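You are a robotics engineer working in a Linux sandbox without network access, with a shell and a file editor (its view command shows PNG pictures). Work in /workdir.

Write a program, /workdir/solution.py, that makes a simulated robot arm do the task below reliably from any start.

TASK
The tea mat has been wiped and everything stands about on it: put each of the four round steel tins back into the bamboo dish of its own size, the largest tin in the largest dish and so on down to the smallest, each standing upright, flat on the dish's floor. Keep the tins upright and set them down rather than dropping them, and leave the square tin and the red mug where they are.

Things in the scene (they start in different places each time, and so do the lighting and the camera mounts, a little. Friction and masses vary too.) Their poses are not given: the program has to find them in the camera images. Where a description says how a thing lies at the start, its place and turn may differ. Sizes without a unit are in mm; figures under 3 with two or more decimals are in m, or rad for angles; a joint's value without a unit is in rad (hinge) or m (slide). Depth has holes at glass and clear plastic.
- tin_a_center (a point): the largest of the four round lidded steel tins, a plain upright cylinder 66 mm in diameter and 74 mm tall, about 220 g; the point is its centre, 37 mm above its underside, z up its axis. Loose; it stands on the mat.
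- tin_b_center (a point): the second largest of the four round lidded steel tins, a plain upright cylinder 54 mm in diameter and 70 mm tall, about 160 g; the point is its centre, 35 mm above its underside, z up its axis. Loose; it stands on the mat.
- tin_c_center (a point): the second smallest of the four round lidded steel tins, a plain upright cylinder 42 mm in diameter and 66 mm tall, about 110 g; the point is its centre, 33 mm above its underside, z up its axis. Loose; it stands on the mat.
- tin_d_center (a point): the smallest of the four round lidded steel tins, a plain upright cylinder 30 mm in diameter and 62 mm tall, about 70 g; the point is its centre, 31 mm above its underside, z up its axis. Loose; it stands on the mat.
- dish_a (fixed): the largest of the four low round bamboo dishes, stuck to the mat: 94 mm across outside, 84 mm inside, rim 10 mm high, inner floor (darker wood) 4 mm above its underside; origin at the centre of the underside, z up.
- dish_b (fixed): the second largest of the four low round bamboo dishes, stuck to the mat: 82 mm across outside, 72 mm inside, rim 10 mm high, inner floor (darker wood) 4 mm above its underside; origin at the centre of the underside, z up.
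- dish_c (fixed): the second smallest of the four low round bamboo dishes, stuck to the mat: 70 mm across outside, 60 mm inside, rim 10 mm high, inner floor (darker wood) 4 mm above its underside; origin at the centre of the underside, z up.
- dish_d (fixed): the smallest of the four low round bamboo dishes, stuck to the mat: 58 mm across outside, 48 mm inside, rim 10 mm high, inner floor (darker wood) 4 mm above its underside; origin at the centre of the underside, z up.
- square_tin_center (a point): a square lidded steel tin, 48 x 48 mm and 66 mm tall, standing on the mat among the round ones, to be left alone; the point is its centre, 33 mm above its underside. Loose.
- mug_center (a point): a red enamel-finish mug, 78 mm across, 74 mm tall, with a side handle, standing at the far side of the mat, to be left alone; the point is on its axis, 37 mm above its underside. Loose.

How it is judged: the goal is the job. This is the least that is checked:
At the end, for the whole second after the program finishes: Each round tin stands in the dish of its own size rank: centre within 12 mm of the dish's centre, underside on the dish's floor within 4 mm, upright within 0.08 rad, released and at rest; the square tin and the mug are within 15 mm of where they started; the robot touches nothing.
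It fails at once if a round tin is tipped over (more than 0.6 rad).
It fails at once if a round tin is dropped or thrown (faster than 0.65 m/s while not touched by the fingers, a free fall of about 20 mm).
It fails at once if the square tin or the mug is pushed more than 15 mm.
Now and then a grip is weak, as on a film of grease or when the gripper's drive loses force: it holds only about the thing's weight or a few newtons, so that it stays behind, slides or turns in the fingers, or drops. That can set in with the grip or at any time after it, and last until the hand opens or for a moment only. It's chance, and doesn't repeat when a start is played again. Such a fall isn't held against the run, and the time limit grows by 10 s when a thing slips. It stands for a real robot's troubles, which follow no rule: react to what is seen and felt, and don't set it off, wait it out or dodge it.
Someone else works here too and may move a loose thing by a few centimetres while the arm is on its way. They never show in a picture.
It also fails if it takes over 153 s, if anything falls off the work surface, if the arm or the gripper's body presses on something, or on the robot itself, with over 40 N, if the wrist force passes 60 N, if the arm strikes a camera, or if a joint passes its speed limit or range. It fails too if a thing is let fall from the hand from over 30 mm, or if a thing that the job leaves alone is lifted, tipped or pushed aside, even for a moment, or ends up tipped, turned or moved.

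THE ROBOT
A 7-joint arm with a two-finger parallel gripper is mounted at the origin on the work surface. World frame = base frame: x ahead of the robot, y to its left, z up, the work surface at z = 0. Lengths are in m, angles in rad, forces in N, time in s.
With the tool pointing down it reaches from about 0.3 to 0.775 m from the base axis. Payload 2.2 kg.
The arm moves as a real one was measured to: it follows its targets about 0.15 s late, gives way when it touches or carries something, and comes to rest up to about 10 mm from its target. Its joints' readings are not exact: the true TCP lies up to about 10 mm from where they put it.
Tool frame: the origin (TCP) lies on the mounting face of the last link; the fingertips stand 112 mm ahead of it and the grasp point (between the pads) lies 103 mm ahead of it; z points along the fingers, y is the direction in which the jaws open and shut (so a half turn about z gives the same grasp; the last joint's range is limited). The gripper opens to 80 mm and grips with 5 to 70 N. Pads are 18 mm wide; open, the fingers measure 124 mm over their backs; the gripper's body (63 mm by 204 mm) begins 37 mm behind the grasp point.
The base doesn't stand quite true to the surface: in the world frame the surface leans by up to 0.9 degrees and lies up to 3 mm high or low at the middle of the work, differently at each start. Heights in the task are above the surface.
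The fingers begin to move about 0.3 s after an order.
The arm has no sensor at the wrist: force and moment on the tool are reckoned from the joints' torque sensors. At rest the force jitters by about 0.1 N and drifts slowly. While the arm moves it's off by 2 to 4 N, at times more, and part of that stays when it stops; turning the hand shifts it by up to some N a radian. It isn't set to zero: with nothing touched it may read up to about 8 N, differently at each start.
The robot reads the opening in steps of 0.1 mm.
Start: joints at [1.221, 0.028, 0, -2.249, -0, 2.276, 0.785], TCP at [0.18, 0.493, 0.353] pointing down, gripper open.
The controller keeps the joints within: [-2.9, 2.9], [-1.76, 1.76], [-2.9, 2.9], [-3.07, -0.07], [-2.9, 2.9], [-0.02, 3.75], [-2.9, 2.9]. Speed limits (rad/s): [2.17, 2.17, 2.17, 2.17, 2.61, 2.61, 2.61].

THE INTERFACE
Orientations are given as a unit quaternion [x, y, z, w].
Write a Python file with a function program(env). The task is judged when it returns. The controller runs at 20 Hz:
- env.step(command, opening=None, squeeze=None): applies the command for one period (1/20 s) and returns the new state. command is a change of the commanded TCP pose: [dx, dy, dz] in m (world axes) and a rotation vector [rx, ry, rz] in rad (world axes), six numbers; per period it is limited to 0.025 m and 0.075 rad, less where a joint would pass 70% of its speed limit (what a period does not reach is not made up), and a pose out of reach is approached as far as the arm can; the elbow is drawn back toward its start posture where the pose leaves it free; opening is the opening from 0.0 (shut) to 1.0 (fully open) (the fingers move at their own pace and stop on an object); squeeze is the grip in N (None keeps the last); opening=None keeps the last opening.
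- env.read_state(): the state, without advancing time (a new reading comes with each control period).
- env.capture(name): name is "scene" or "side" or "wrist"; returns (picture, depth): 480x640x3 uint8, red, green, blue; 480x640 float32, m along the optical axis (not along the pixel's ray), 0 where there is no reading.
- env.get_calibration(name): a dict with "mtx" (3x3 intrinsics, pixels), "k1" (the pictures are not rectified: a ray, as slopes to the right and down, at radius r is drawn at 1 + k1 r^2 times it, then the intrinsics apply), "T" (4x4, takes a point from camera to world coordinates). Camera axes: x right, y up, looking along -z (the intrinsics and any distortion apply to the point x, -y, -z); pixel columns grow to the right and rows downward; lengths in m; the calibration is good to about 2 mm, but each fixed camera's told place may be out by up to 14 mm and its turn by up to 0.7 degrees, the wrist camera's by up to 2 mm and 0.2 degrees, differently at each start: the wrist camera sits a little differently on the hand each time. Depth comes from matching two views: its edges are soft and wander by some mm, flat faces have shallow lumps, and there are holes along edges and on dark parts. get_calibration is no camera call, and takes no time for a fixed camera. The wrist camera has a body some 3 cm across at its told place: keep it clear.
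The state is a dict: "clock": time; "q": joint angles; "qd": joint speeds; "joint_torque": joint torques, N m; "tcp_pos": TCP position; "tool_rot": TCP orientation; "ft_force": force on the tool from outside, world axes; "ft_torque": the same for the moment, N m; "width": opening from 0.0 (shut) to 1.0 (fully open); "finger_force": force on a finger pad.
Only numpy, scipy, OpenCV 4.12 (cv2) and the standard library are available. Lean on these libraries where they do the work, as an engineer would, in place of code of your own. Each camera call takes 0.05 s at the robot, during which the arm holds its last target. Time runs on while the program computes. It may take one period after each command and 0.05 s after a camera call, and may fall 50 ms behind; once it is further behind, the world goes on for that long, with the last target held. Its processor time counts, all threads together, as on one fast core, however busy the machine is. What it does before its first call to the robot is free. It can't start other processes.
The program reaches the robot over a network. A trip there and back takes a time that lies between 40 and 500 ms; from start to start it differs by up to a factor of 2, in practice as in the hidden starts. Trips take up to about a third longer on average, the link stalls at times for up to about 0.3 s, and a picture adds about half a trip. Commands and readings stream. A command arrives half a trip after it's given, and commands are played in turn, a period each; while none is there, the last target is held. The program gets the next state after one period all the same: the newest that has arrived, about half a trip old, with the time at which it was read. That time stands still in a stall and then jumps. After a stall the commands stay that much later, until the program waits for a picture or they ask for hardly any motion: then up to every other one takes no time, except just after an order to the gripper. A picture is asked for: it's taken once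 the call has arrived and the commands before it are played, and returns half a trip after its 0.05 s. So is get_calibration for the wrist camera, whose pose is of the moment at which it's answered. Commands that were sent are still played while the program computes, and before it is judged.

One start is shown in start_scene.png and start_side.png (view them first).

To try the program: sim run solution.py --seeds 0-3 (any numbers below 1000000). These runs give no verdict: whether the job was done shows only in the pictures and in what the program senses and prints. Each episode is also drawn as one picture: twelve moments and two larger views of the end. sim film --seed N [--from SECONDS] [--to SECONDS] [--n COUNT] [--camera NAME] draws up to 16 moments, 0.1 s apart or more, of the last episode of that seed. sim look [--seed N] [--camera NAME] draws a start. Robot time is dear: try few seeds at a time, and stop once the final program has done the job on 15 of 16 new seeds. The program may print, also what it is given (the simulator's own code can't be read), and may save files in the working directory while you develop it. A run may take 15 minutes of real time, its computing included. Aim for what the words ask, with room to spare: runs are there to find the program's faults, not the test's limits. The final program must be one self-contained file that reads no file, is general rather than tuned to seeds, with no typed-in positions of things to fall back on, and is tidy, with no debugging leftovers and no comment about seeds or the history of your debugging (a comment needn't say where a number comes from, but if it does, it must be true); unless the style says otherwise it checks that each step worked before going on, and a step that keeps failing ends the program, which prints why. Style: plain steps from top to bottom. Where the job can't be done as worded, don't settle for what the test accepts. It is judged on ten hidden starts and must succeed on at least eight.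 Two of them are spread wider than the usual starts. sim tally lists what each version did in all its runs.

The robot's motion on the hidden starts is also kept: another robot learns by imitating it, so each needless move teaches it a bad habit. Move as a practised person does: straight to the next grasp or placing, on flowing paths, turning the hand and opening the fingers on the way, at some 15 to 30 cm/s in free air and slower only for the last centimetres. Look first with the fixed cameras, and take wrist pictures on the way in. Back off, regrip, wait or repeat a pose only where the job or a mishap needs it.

View /workdir/start_scene.png

View /workdir/start_side.png

```bash
cd /workdir; ls -la; sim --help; sim run --help; sim look --help; sim film --help; nproc; python3 -c "import numpy, scipy, cv2; print(numpy.__version__, scipy.__version__, cv2.__version__)"; python3 -c "import matplotlib"
```

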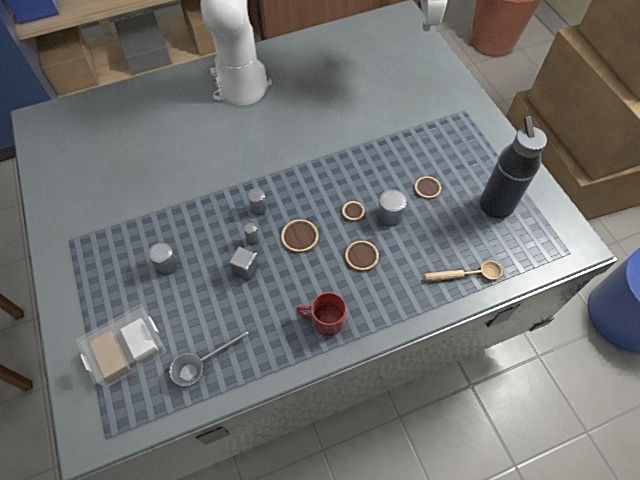

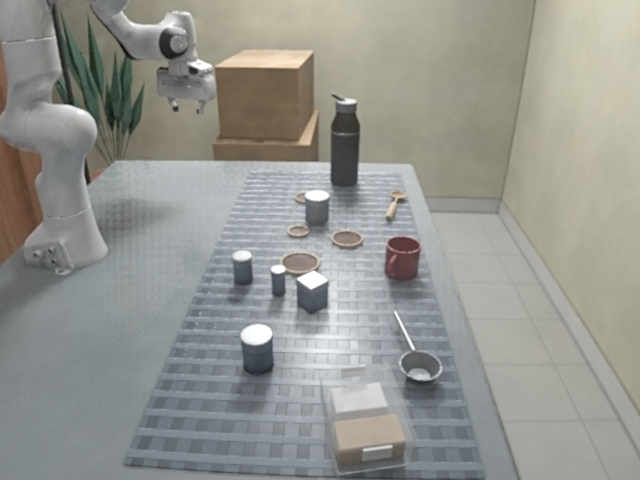

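```text
total 816
drwxr-xr-x  3 agent agent   4096 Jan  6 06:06 .
drwxr-xr-x 23 root  root    4096 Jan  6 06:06 ..
drwxr-xr-x  2 agent agent   4096 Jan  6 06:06 pics
-rw-r--r--  1 agent agent 461604 Jan  1  1970 start_scene.png
-rw-r--r--  1 agent agent 359314 Jan  1  1970 start_side.png
usage: sim [-h] {run,look,film,tally} ...

positional arguments:
  {run,look,film,tally}

options:
  -h, --help            show this help message and exit
usage: sim run [-h] [--seeds SEEDS] [--film] program

positional arguments:
  program

options:
  -h, --help     show this help message and exit
  --seeds SEEDS
  --film
usage: sim look [-h] [--seed SEED] [--camera CAMERA]

options:
  -h, --help       show this help message and exit
  --seed SEED
  --camera CAMERA
usage: sim film [-h] [--seed SEED] [--from START] [--to STOP] [--n N]
                [--camera CAMERA]

options:
  -h, --help       show this help message and exit
  --seed SEED
  --from START
  --to STOP
  --n N
  --camera CAMERA
4
2.3.5 1.16.1 4.12.0
Traceback (most recent call last):
  File "<string>", line 1, in <module>
    import matplotlib
ModuleNotFoundError: No module named 'matplotlib'
```

```bash
cd /workdir; ls pics; for s in 1 2 3; do sim look --seed $s; done; sim look --seed 1 --camera wrist; sim tally
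```

```text
picture: /workdir/pics/look_1.png
picture: /workdir/pics/look_2.png
picture: /workdir/pics/look_3.png
picture: /workdir/pics/look_4.png
no runs yet
```

View /workdir/pics/look_1.png

View /workdir/pics/look_2.png

View /workdir/pics/look_3.png

View /workdir/pics/look_4.png

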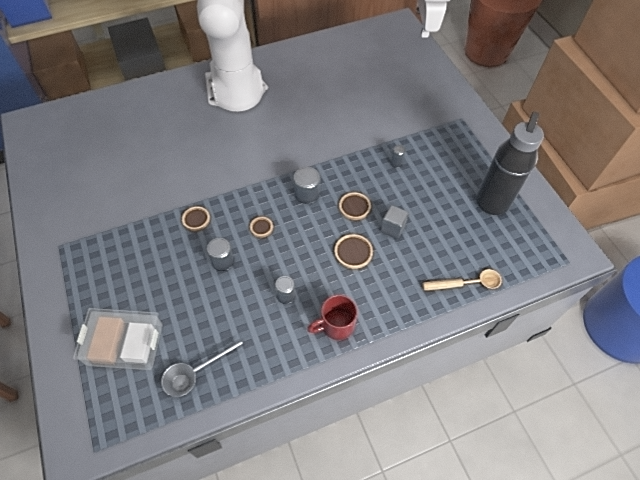

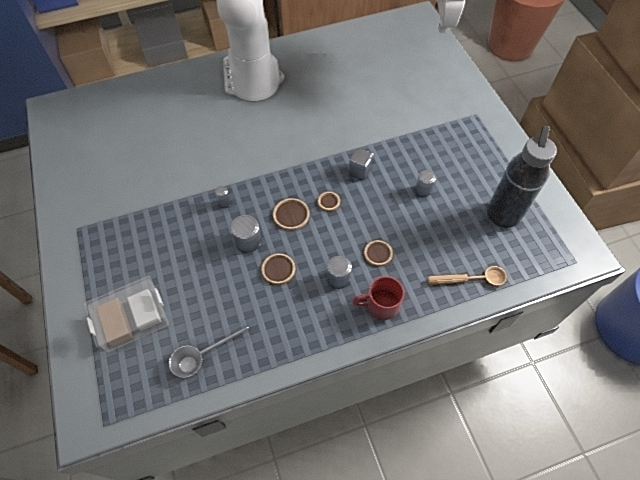

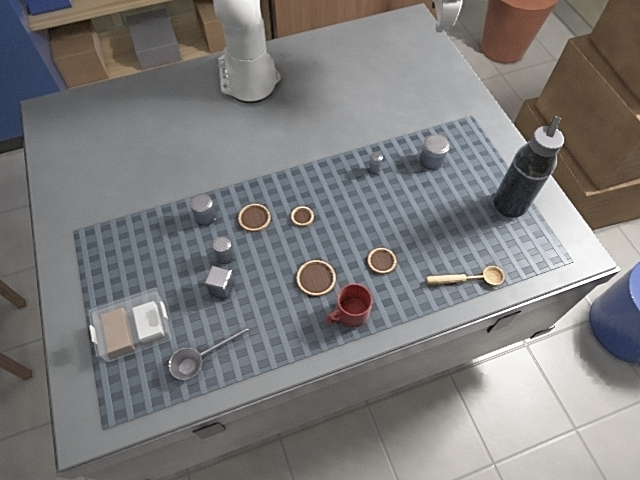

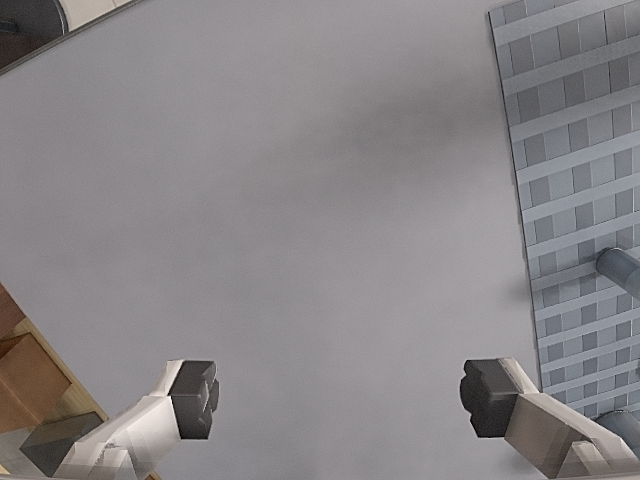

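```bash
cd /workdir; mkdir -p data; cat > probe.py <<'E'
import numpy as np, pickle, time, os
def program(env):
    d={}
    s=env.read_state(); d['s0']=s
    for n in ('scene','side','wrist'):
        d[n]=(env.capture(n),env.get_calibration(n))
        print(n, env.read_state()['clock'])
    d['scene2']=env.capture('scene')
    k=len([f for f in os.listdir('data') if f.startswith('p_')])
    pickle.dump(d,open('data/p_%d_%d.pkl'%(k,int(abs(d['scene'][1]['T'][0,3])*1e6)),'wb'))
    np.set_printoptions(precision=4,suppress=True)
    if k==0:
        print(s)
        for n in ('scene','side','wrist'): print(d[n][1])
E
sim run probe.py --seeds 0-5; ls data
```

```text
seed 0: ran (3.13 s)
  peaks (forces smoothed over 0.04 s; joint_speed as a share of its limit): {'wrist_N': 0.03, 'joint_speed': 0.0}
  printed:
    scene 0.2917
    side 0.675
    wrist 1.3167
seed 1: ran (2.56 s)
  peaks (forces smoothed over 0.04 s; joint_speed as a share of its limit): {'wrist_N': 0.02, 'joint_speed': 0.0}
  printed:
    scene 0.2
    side 0.4833
    wrist 0.9
    {'clock': 0.0, 'q': array([ 1.2209,  0.0269,  0.0001, -2.2512,  0.    ,  2.2761,  0.7854]), 'qd': array([-0.0013, -0.0005,  0.0015,  0.0012,  0.0008,  0.0007,  0.0006]), 'joint_torque': array([  0.2379, -29.8327,   0.2986,  22.7211,   0.4246,   2.9403,
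            -0.0629]), 'tcp_pos': array([0.1797, 0.4925, 0.3527]), 'tool_rot': array([ 0.8194,  0.5733, -0.0008,  0.0006]), 'ft_force': array([-0.1824, -3.051 , -0.8379]), 'ft_torque': array([-0.1377,  0.0402, -0.136 ]), 'finger_force': 0.0, 'width': 0.9995031055900622}
    {'mtx': array([[512.553 ,   0.    , 314.9302],
           [  0.    , 512.553 , 238.5523],
           [  0.    ,   0.    ,   1.    ]]), 'k1': -0.006809139580719672, 'T': array([[ 0.3743, -0.7909,  0.4841,  1.1924],
           [ 0.9273,  0.3168, -0.1994, -0.2317],
           [ 0.0043,  0.5236,  0.852 ,  1.0962],
           [ 0.    ,  0.    ,  0.    ,  1.    ]])}
    {'mtx': array([[488.8157,   0.    , 318.99  ],
           [  0.    , 488.8157, 240.3087],
           [  0.    ,   0.    ,   1.    ]]), 'k1': -0.11755427256566323, 'T': array([[ 0.999 ,  0.0261,  0.0358,  0.645 ],
           [ 0.0186,  0.4857, -0.8739, -1.0004],
           [-0.0402,  0.8737,  0.4848,  0.6051],
           [ 0.    ,  0.    ,  0.    ,  1.    ]])}
    {'mtx': array([[363.7678,   0.    , 314.1542],
           [  0.    , 363.7678, 241.6238],
           [  0.    ,   0.    ,   1.    ]]), 'k1': -0.06315850142362461, 'T': array([[ 0.9393,  0.3162,  0.1334,  0.1998],
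           [-0.3432,  0.866 ,  0.3636,  0.5748],
           [-0.0005, -0.3873,  0.922 ,  0.3318],
           [ 0.    ,  0.    ,  0.    ,  1.    ]])}
seed 2: ran (3.28 s)
  peaks (forces smoothed over 0.04 s; joint_speed as a share of its limit): {'wrist_N': 0.04, 'joint_speed': 0.0}
  printed:
    scene 0.3
    side 0.725
    wrist 1.425
seed 3: ran (3.3 s)
  peaks (forces smoothed over 0.04 s; joint_speed as a share of its limit): {'wrist_N': 0.06, 'joint_speed': 0.0}
  printed:
    scene 0.3083
    side 0.7417
    wrist 1.4417
seed 4: ran (2.85 s)
  peaks (forces smoothed over 0.04 s; joint_speed as a share of its limit): {'wrist_N': 0.03, 'joint_speed': 0.0}
  printed:
    scene 0.2417
    side 0.5833
    wrist 1.1167
seed 5: ran (3.08 s)
  peaks (forces smoothed over 0.04 s; joint_speed as a share of its limit): {'wrist_N': 0.03, 'joint_speed': 0.0}
  printed:
    scene 0.275
    side 0.6583
    wrist 1.2833
6 run
p_0_1192372.pkl
p_1_1174178.pkl
p_2_1186228.pkl
p_3_1172769.pkl
p_4_1197755.pkl
p_5_1182924.pkl
```

```bash
cd /workdir; cat > ana.py <<'E'
import numpy as np, pickle, glob, cv2
from scipy.spatial.transform import Rotation as R
np.set_printoptions(precision=4,suppress=True,linewidth=150)
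def cloud(depth,cal):
    v,u=np.mgrid[:480,:640]
    K=cal['mtx']; x=(u-K[0,2])/K[0,0]; y=(v-K[1,2])/K[1,1]
    xu,yu=x,y
    for _ in range(8):
        f=1+cal['k1']*(xu**2+yu**2); xu,yu=x/f,y/f
    P=np.stack([xu*depth,-yu*depth,-depth],-1)
    return P@cal['T'][:3,:3].T+cal['T'][:3,3]
if __name__=='__main__':
  for i,f in enumerate(sorted(glob.glob('data/p_*'))):
    d=pickle.load(open(f,'rb'))
    s=d['s0']; Rt=R.from_quat(s['tool_rot']).as_matrix(); Tt=np.eye(4); Tt[:3,:3]=Rt; Tt[:3,3]=s['tcp_pos']
    print(f); print((np.linalg.inv(Tt)@d['wrist'][1]['T'])[:3])
    ims=[]
    for n in ('scene','side','wrist'):
        (im,dep),cal=d[n]
        P=cloud(dep,cal)
        m=(dep>0)&(P[...,0]>.35)&(P[...,0]<.75)&(abs(P[...,1])<.45)&(abs(P[...,2])<.03)
        if n=='wrist': m=(dep>0)&(abs(P[...,2])<.03)
        Q=P[m]
        for _ in range(5):
            c=np.linalg.lstsq(np.c_[Q[:,:2]-[.55,0],np.ones(len(Q))],Q[:,2],rcond=None)[0]
            r=Q[:,2]-np.c_[Q[:,:2]-[.55,0],np.ones(len(Q))]@c
            Q=Q[abs(r)<2.5*r.std()]
        print(n,c,r.std())
        h=P[...,2]-((P[...,:2]-[.55,0])@c[:2]+c[2])
        col=cv2.applyColorMap(np.clip((h+.01)/.1*255,0,255).astype(np.uint8),cv2.COLORMAP_TURBO); col[dep==0]=0
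        ims.append(np.vstack([im[...,::-1],col]))
    cv2.imwrite('pics/a%d.png'%i,np.hstack(ims))
E
python3 ana.py
```

View /workdir/pics/a0.png

```text
data/p_0_1192372.pkl
[[-0.0005  0.9227  0.3855  0.0842]
 [ 1.      0.0003  0.0007 -0.0093]
 [ 0.0005  0.3855 -0.9227  0.0208]]
scene [-0.0114  0.0064 -0.0016] 0.0029834559748561622
side [-0.0203 -0.0049 -0.0063] 0.0022206844340488022
wrist [0.0087 0.0128 0.0059] 0.001017860319013029
data/p_1_1174178.pkl
[[-0.0005  0.9227  0.3855  0.0842]
 [ 1.      0.0003  0.0007 -0.0093]
 [ 0.0005  0.3855 -0.9227  0.0208]]
scene [ 0.02    0.0004 -0.0037] 0.0030435061859124895
side [ 0.019  -0.0077 -0.0149] 0.002298754008315302
wrist [0.0355 0.0183 0.0023] 0.001033335723606067
data/p_2_1186228.pkl
[[-0.0006  0.9227  0.3855  0.0842]
 [ 1.      0.0003  0.0007 -0.0092]
 [ 0.0005  0.3855 -0.9227  0.0208]]
scene [ 0.0027  0.0216 -0.0049] 0.0030935097379111835
side [0.0109 0.0144 0.0012] 0.0020782037301382865
wrist [0.0266 0.0241 0.0065] 0.0010123463956450396
data/p_3_1172769.pkl
[[-0.0005  0.9227  0.3854  0.0842]
 [ 1.      0.0003  0.0007 -0.0093]
 [ 0.0005  0.3854 -0.9227  0.0208]]
scene [-0.0075  0.0157  0.0202] 0.0029864375165198557
side [-0.0098  0.0138  0.0064] 0.0022004697617193166
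wrist [0.0191 0.0229 0.0086] 0.0010243435146523353
data/p_4_1197755.pkl
[[-0.0006  0.9227  0.3855  0.0842]
 [ 1.      0.0003  0.0007 -0.0092]
 [ 0.0005  0.3855 -0.9227  0.0208]]
scene [-0.0176 -0.0016  0.0162] 0.0031786549396926613
side [-0.0137  0.0036  0.0077] 0.002188217718025202
wrist [0.0124 0.0108 0.0074] 0.00102318797644213
data/p_5_1182924.pkl
[[-0.0006  0.9227  0.3854  0.0842]
 [ 1.      0.0003  0.0007 -0.0092]
 [ 0.0005  0.3854 -0.9227  0.0208]]
scene [-0.0073  0.0072  0.0029] 0.003163213111339057
side [0.0008 0.0173 0.009 ] 0.0023105866447133304
wrist [0.0227 0.0269 0.0058] 0.0010290820865418125
```

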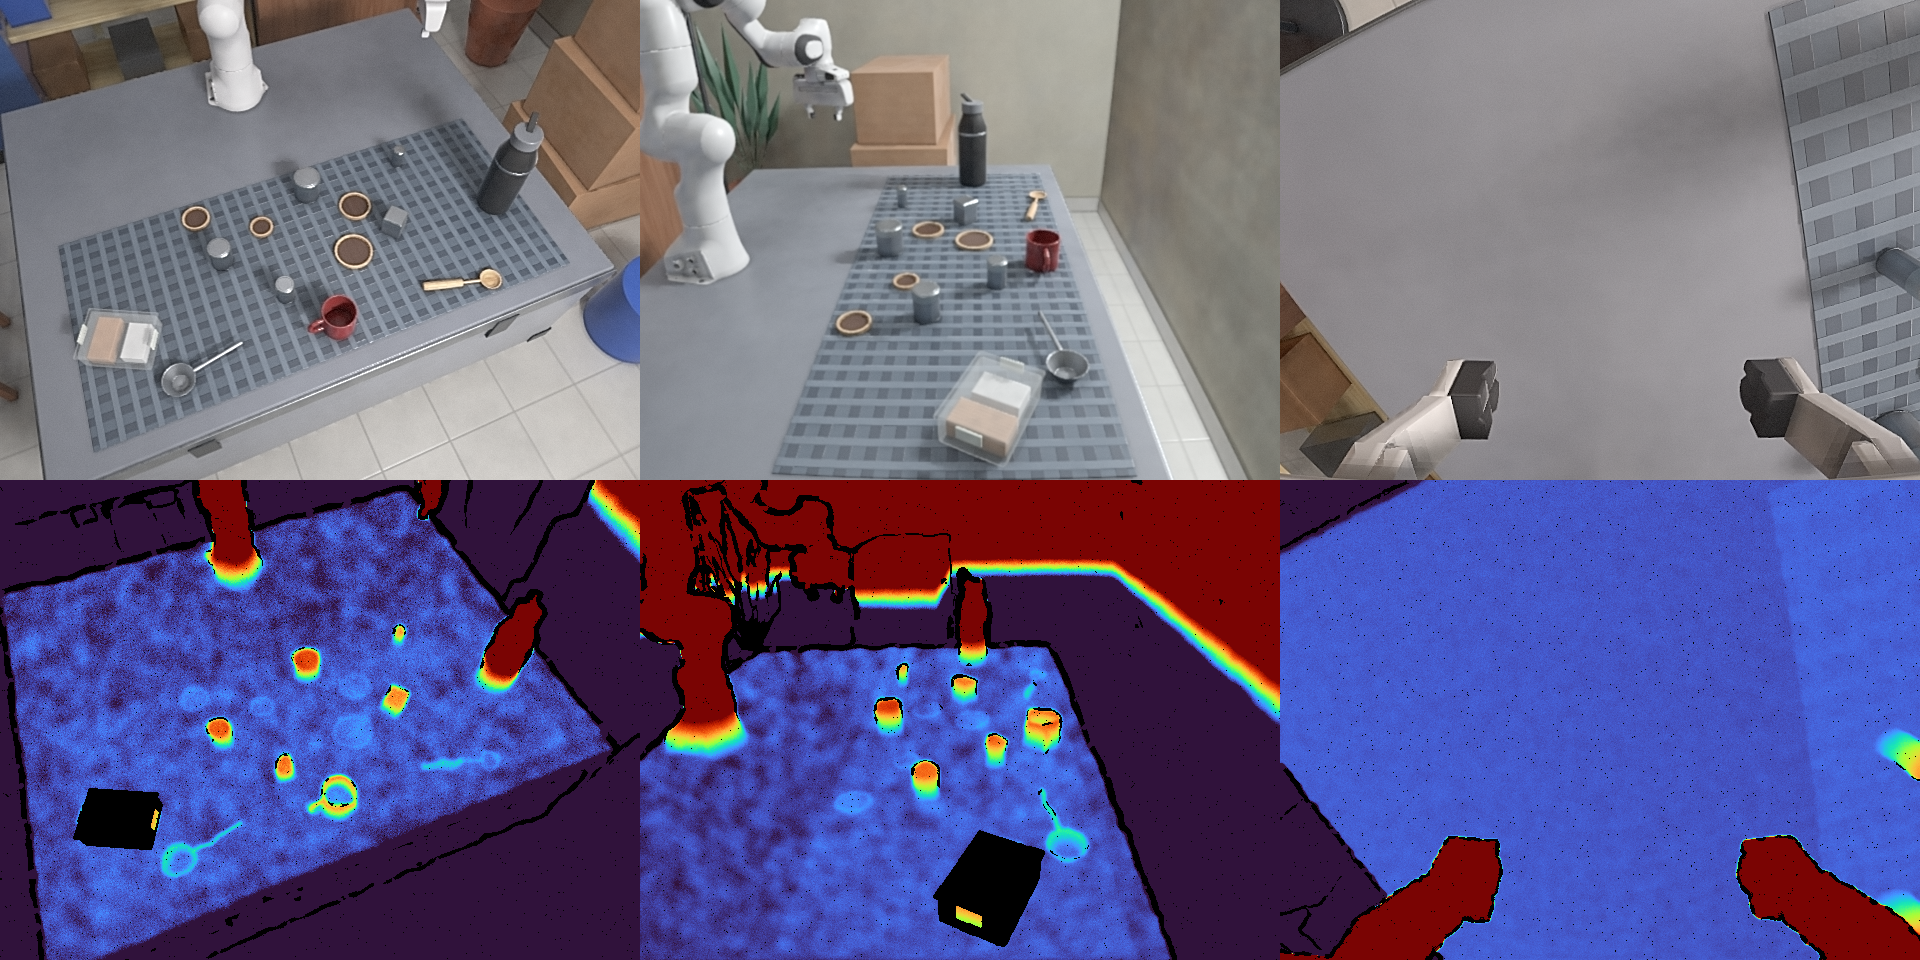

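```bash
cd /workdir; cat > ana2.py <<'E'
from ana import *
rows=[]
for i,f in enumerate(sorted(glob.glob('data/p_*'))):
    d=pickle.load(open(f,'rb'))
    (im,dep),cal=d['scene']
    P=cloud(dep,cal)
    m=(dep>0)&(P[...,0]>.35)&(P[...,0]<.75)&(abs(P[...,1])<.45)&(abs(P[...,2])<.04)
    Q=P[m]
    for _ in range(5):
        A=np.c_[Q[:,:2]-[.55,0],np.ones(len(Q))]
        c=np.linalg.lstsq(A,Q[:,2],rcond=None)[0]; r=Q[:,2]-A@c
        Q=Q[abs(r)<2.5*r.std()]
    h=P[...,2]-((P[...,:2]-[.55,0])@c[:2]+c[2])
    m=(dep>0)&(P[...,0]>.25)&(P[...,0]<.85)&(abs(P[...,1])<.65)&(h>.04)
    n,lab,st,ce=cv2.connectedComponentsWithStats(m.astype(np.uint8))
    col=cv2.applyColorMap(np.clip((h+.01)/.1*255,0,255).astype(np.uint8),cv2.COLORMAP_TURBO); col[dep==0]=0
    r1=[];r2=[]
    print(f)
    for k in range(1,n):
        if st[k,4]<30: continue
        q=P[lab==k]; hh=h[lab==k]
        print(st[k,4],q[:,:2].mean(0),np.percentile(hh,[75,95]))
        if hh.max()>.1 or im[lab==k][:,0].mean()>1.3*im[lab==k][:,2].mean(): continue
        u,v=ce[k].astype(int)
        r1.append(cv2.resize(im[v-24:v+24,u-24:u+24,::-1],None,fx=4,fy=4,interpolation=cv2.INTER_CUBIC))
        r2.append(cv2.resize(col[v-24:v+24,u-24:u+24],None,fx=4,fy=4,interpolation=cv2.INTER_NEAREST))
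    z=np.zeros((192,192,3),np.uint8)
    rows.append(np.hstack((r1+[z]*5)[:5]+(r2+[z]*5)[:5]))
cv2.imwrite('pics/z.png',np.vstack(rows))
E
python3 ana2.py
```

View /workdir/pics/z.png

```text
data/p_0_1192372.pkl
398 [0.2673 0.4521] [0.3378 0.3481]
2787 [0.6535 0.4796] [0.2293 0.2658]
94 [0.4328 0.3225] [0.0567 0.0617]
573 [0.4403 0.053 ] [0.0735 0.077 ]
408 [0.6215 0.2168] [0.0626 0.0654]
430 [ 0.5487 -0.2081] [0.07   0.0725]
292 [ 0.6927 -0.0995] [0.0656 0.0689]
253 [0.7732 0.0025] [0.0568 0.0628]
308 [ 0.8185 -0.0323] [0.0562 0.0603]
88 [ 0.7034 -0.4004] [0.0572 0.06  ]
data/p_1_1174178.pkl
401 [0.2643 0.4533] [0.3427 0.3514]
2881 [0.6683 0.496 ] [0.2289 0.2648]
576 [0.4608 0.3784] [0.0744 0.0778]
96 [0.434  0.2188] [0.0573 0.0604]
416 [ 0.4257 -0.2509] [0.0713 0.0746]
323 [ 0.5555 -0.2308] [0.0653 0.0689]
479 [ 0.6367 -0.2638] [0.0637 0.0666]
213 [0.7666 0.0268] [0.0564 0.0609]
245 [ 0.8164 -0.0116] [0.0562 0.0609]
data/p_2_1186228.pkl
337 [0.2594 0.4688] [0.3369 0.346 ]
2914 [0.6826 0.4738] [0.2351 0.2674]
326 [0.4215 0.1903] [0.0626 0.0663]
241 [0.532  0.3233] [0.067  0.0715]
135 [ 0.3917 -0.1825] [0.0598 0.0636]
679 [ 0.532 -0.157] [0.0749 0.0778]
455 [0.7027 0.0233] [0.0688 0.0717]
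224 [0.7722 0.1193] [0.0568 0.061 ]
40 [ 0.6218 -0.3888] [0.0529 0.0581]
242 [0.8125 0.0741] [0.0563 0.0609]
data/p_3_1172769.pkl
396 [0.2587 0.4591] [0.3437 0.3607]
2998 [0.6836 0.4793] [0.2277 0.2651]
95 [0.4367 0.3752] [0.0599 0.0635]
596 [0.4822 0.0109] [0.0743 0.0777]
355 [0.5983 0.0684] [0.0642 0.0673]
221 [ 0.571  -0.0565] [0.0665 0.0697]
442 [ 0.6659 -0.0683] [0.0705 0.0737]
191 [ 0.7258 -0.0021] [0.0545 0.0578]
267 [ 0.7687 -0.0371] [0.0553 0.0597]
data/p_4_1197755.pkl
254 [0.2554 0.4511] [0.3272 0.3382]
2990 [0.692 0.455] [0.232  0.2658]
378 [0.4666 0.3364] [0.0701 0.0729]
584 [0.494  0.0398] [0.0739 0.0775]
383 [ 0.4907 -0.0535] [0.0637 0.0663]
206 [ 0.4947 -0.1882] [0.0644 0.0668]
146 [ 0.5916 -0.1835] [0.0604 0.064 ]
232 [0.72   0.0694] [0.0568 0.0612]
246 [0.7649 0.0333] [0.0565 0.0606]
47 [ 0.6696 -0.4041] [0.0556 0.0592]
data/p_5_1182924.pkl
323 [0.2589 0.4492] [0.3355 0.3485]
2992 [0.7177 0.4727] [0.2344 0.2669]
550 [0.4935 0.2979] [0.0754 0.0788]
351 [0.4259 0.0407] [0.0702 0.0739]
137 [0.5238 0.1271] [0.0582 0.0626]
236 [ 0.5377 -0.0362] [0.0649 0.0679]
401 [0.6336 0.1838] [0.0659 0.0686]
253 [0.7416 0.1096] [0.0582 0.0632]
231 [0.7799 0.071 ] [0.0571 0.0614]
```

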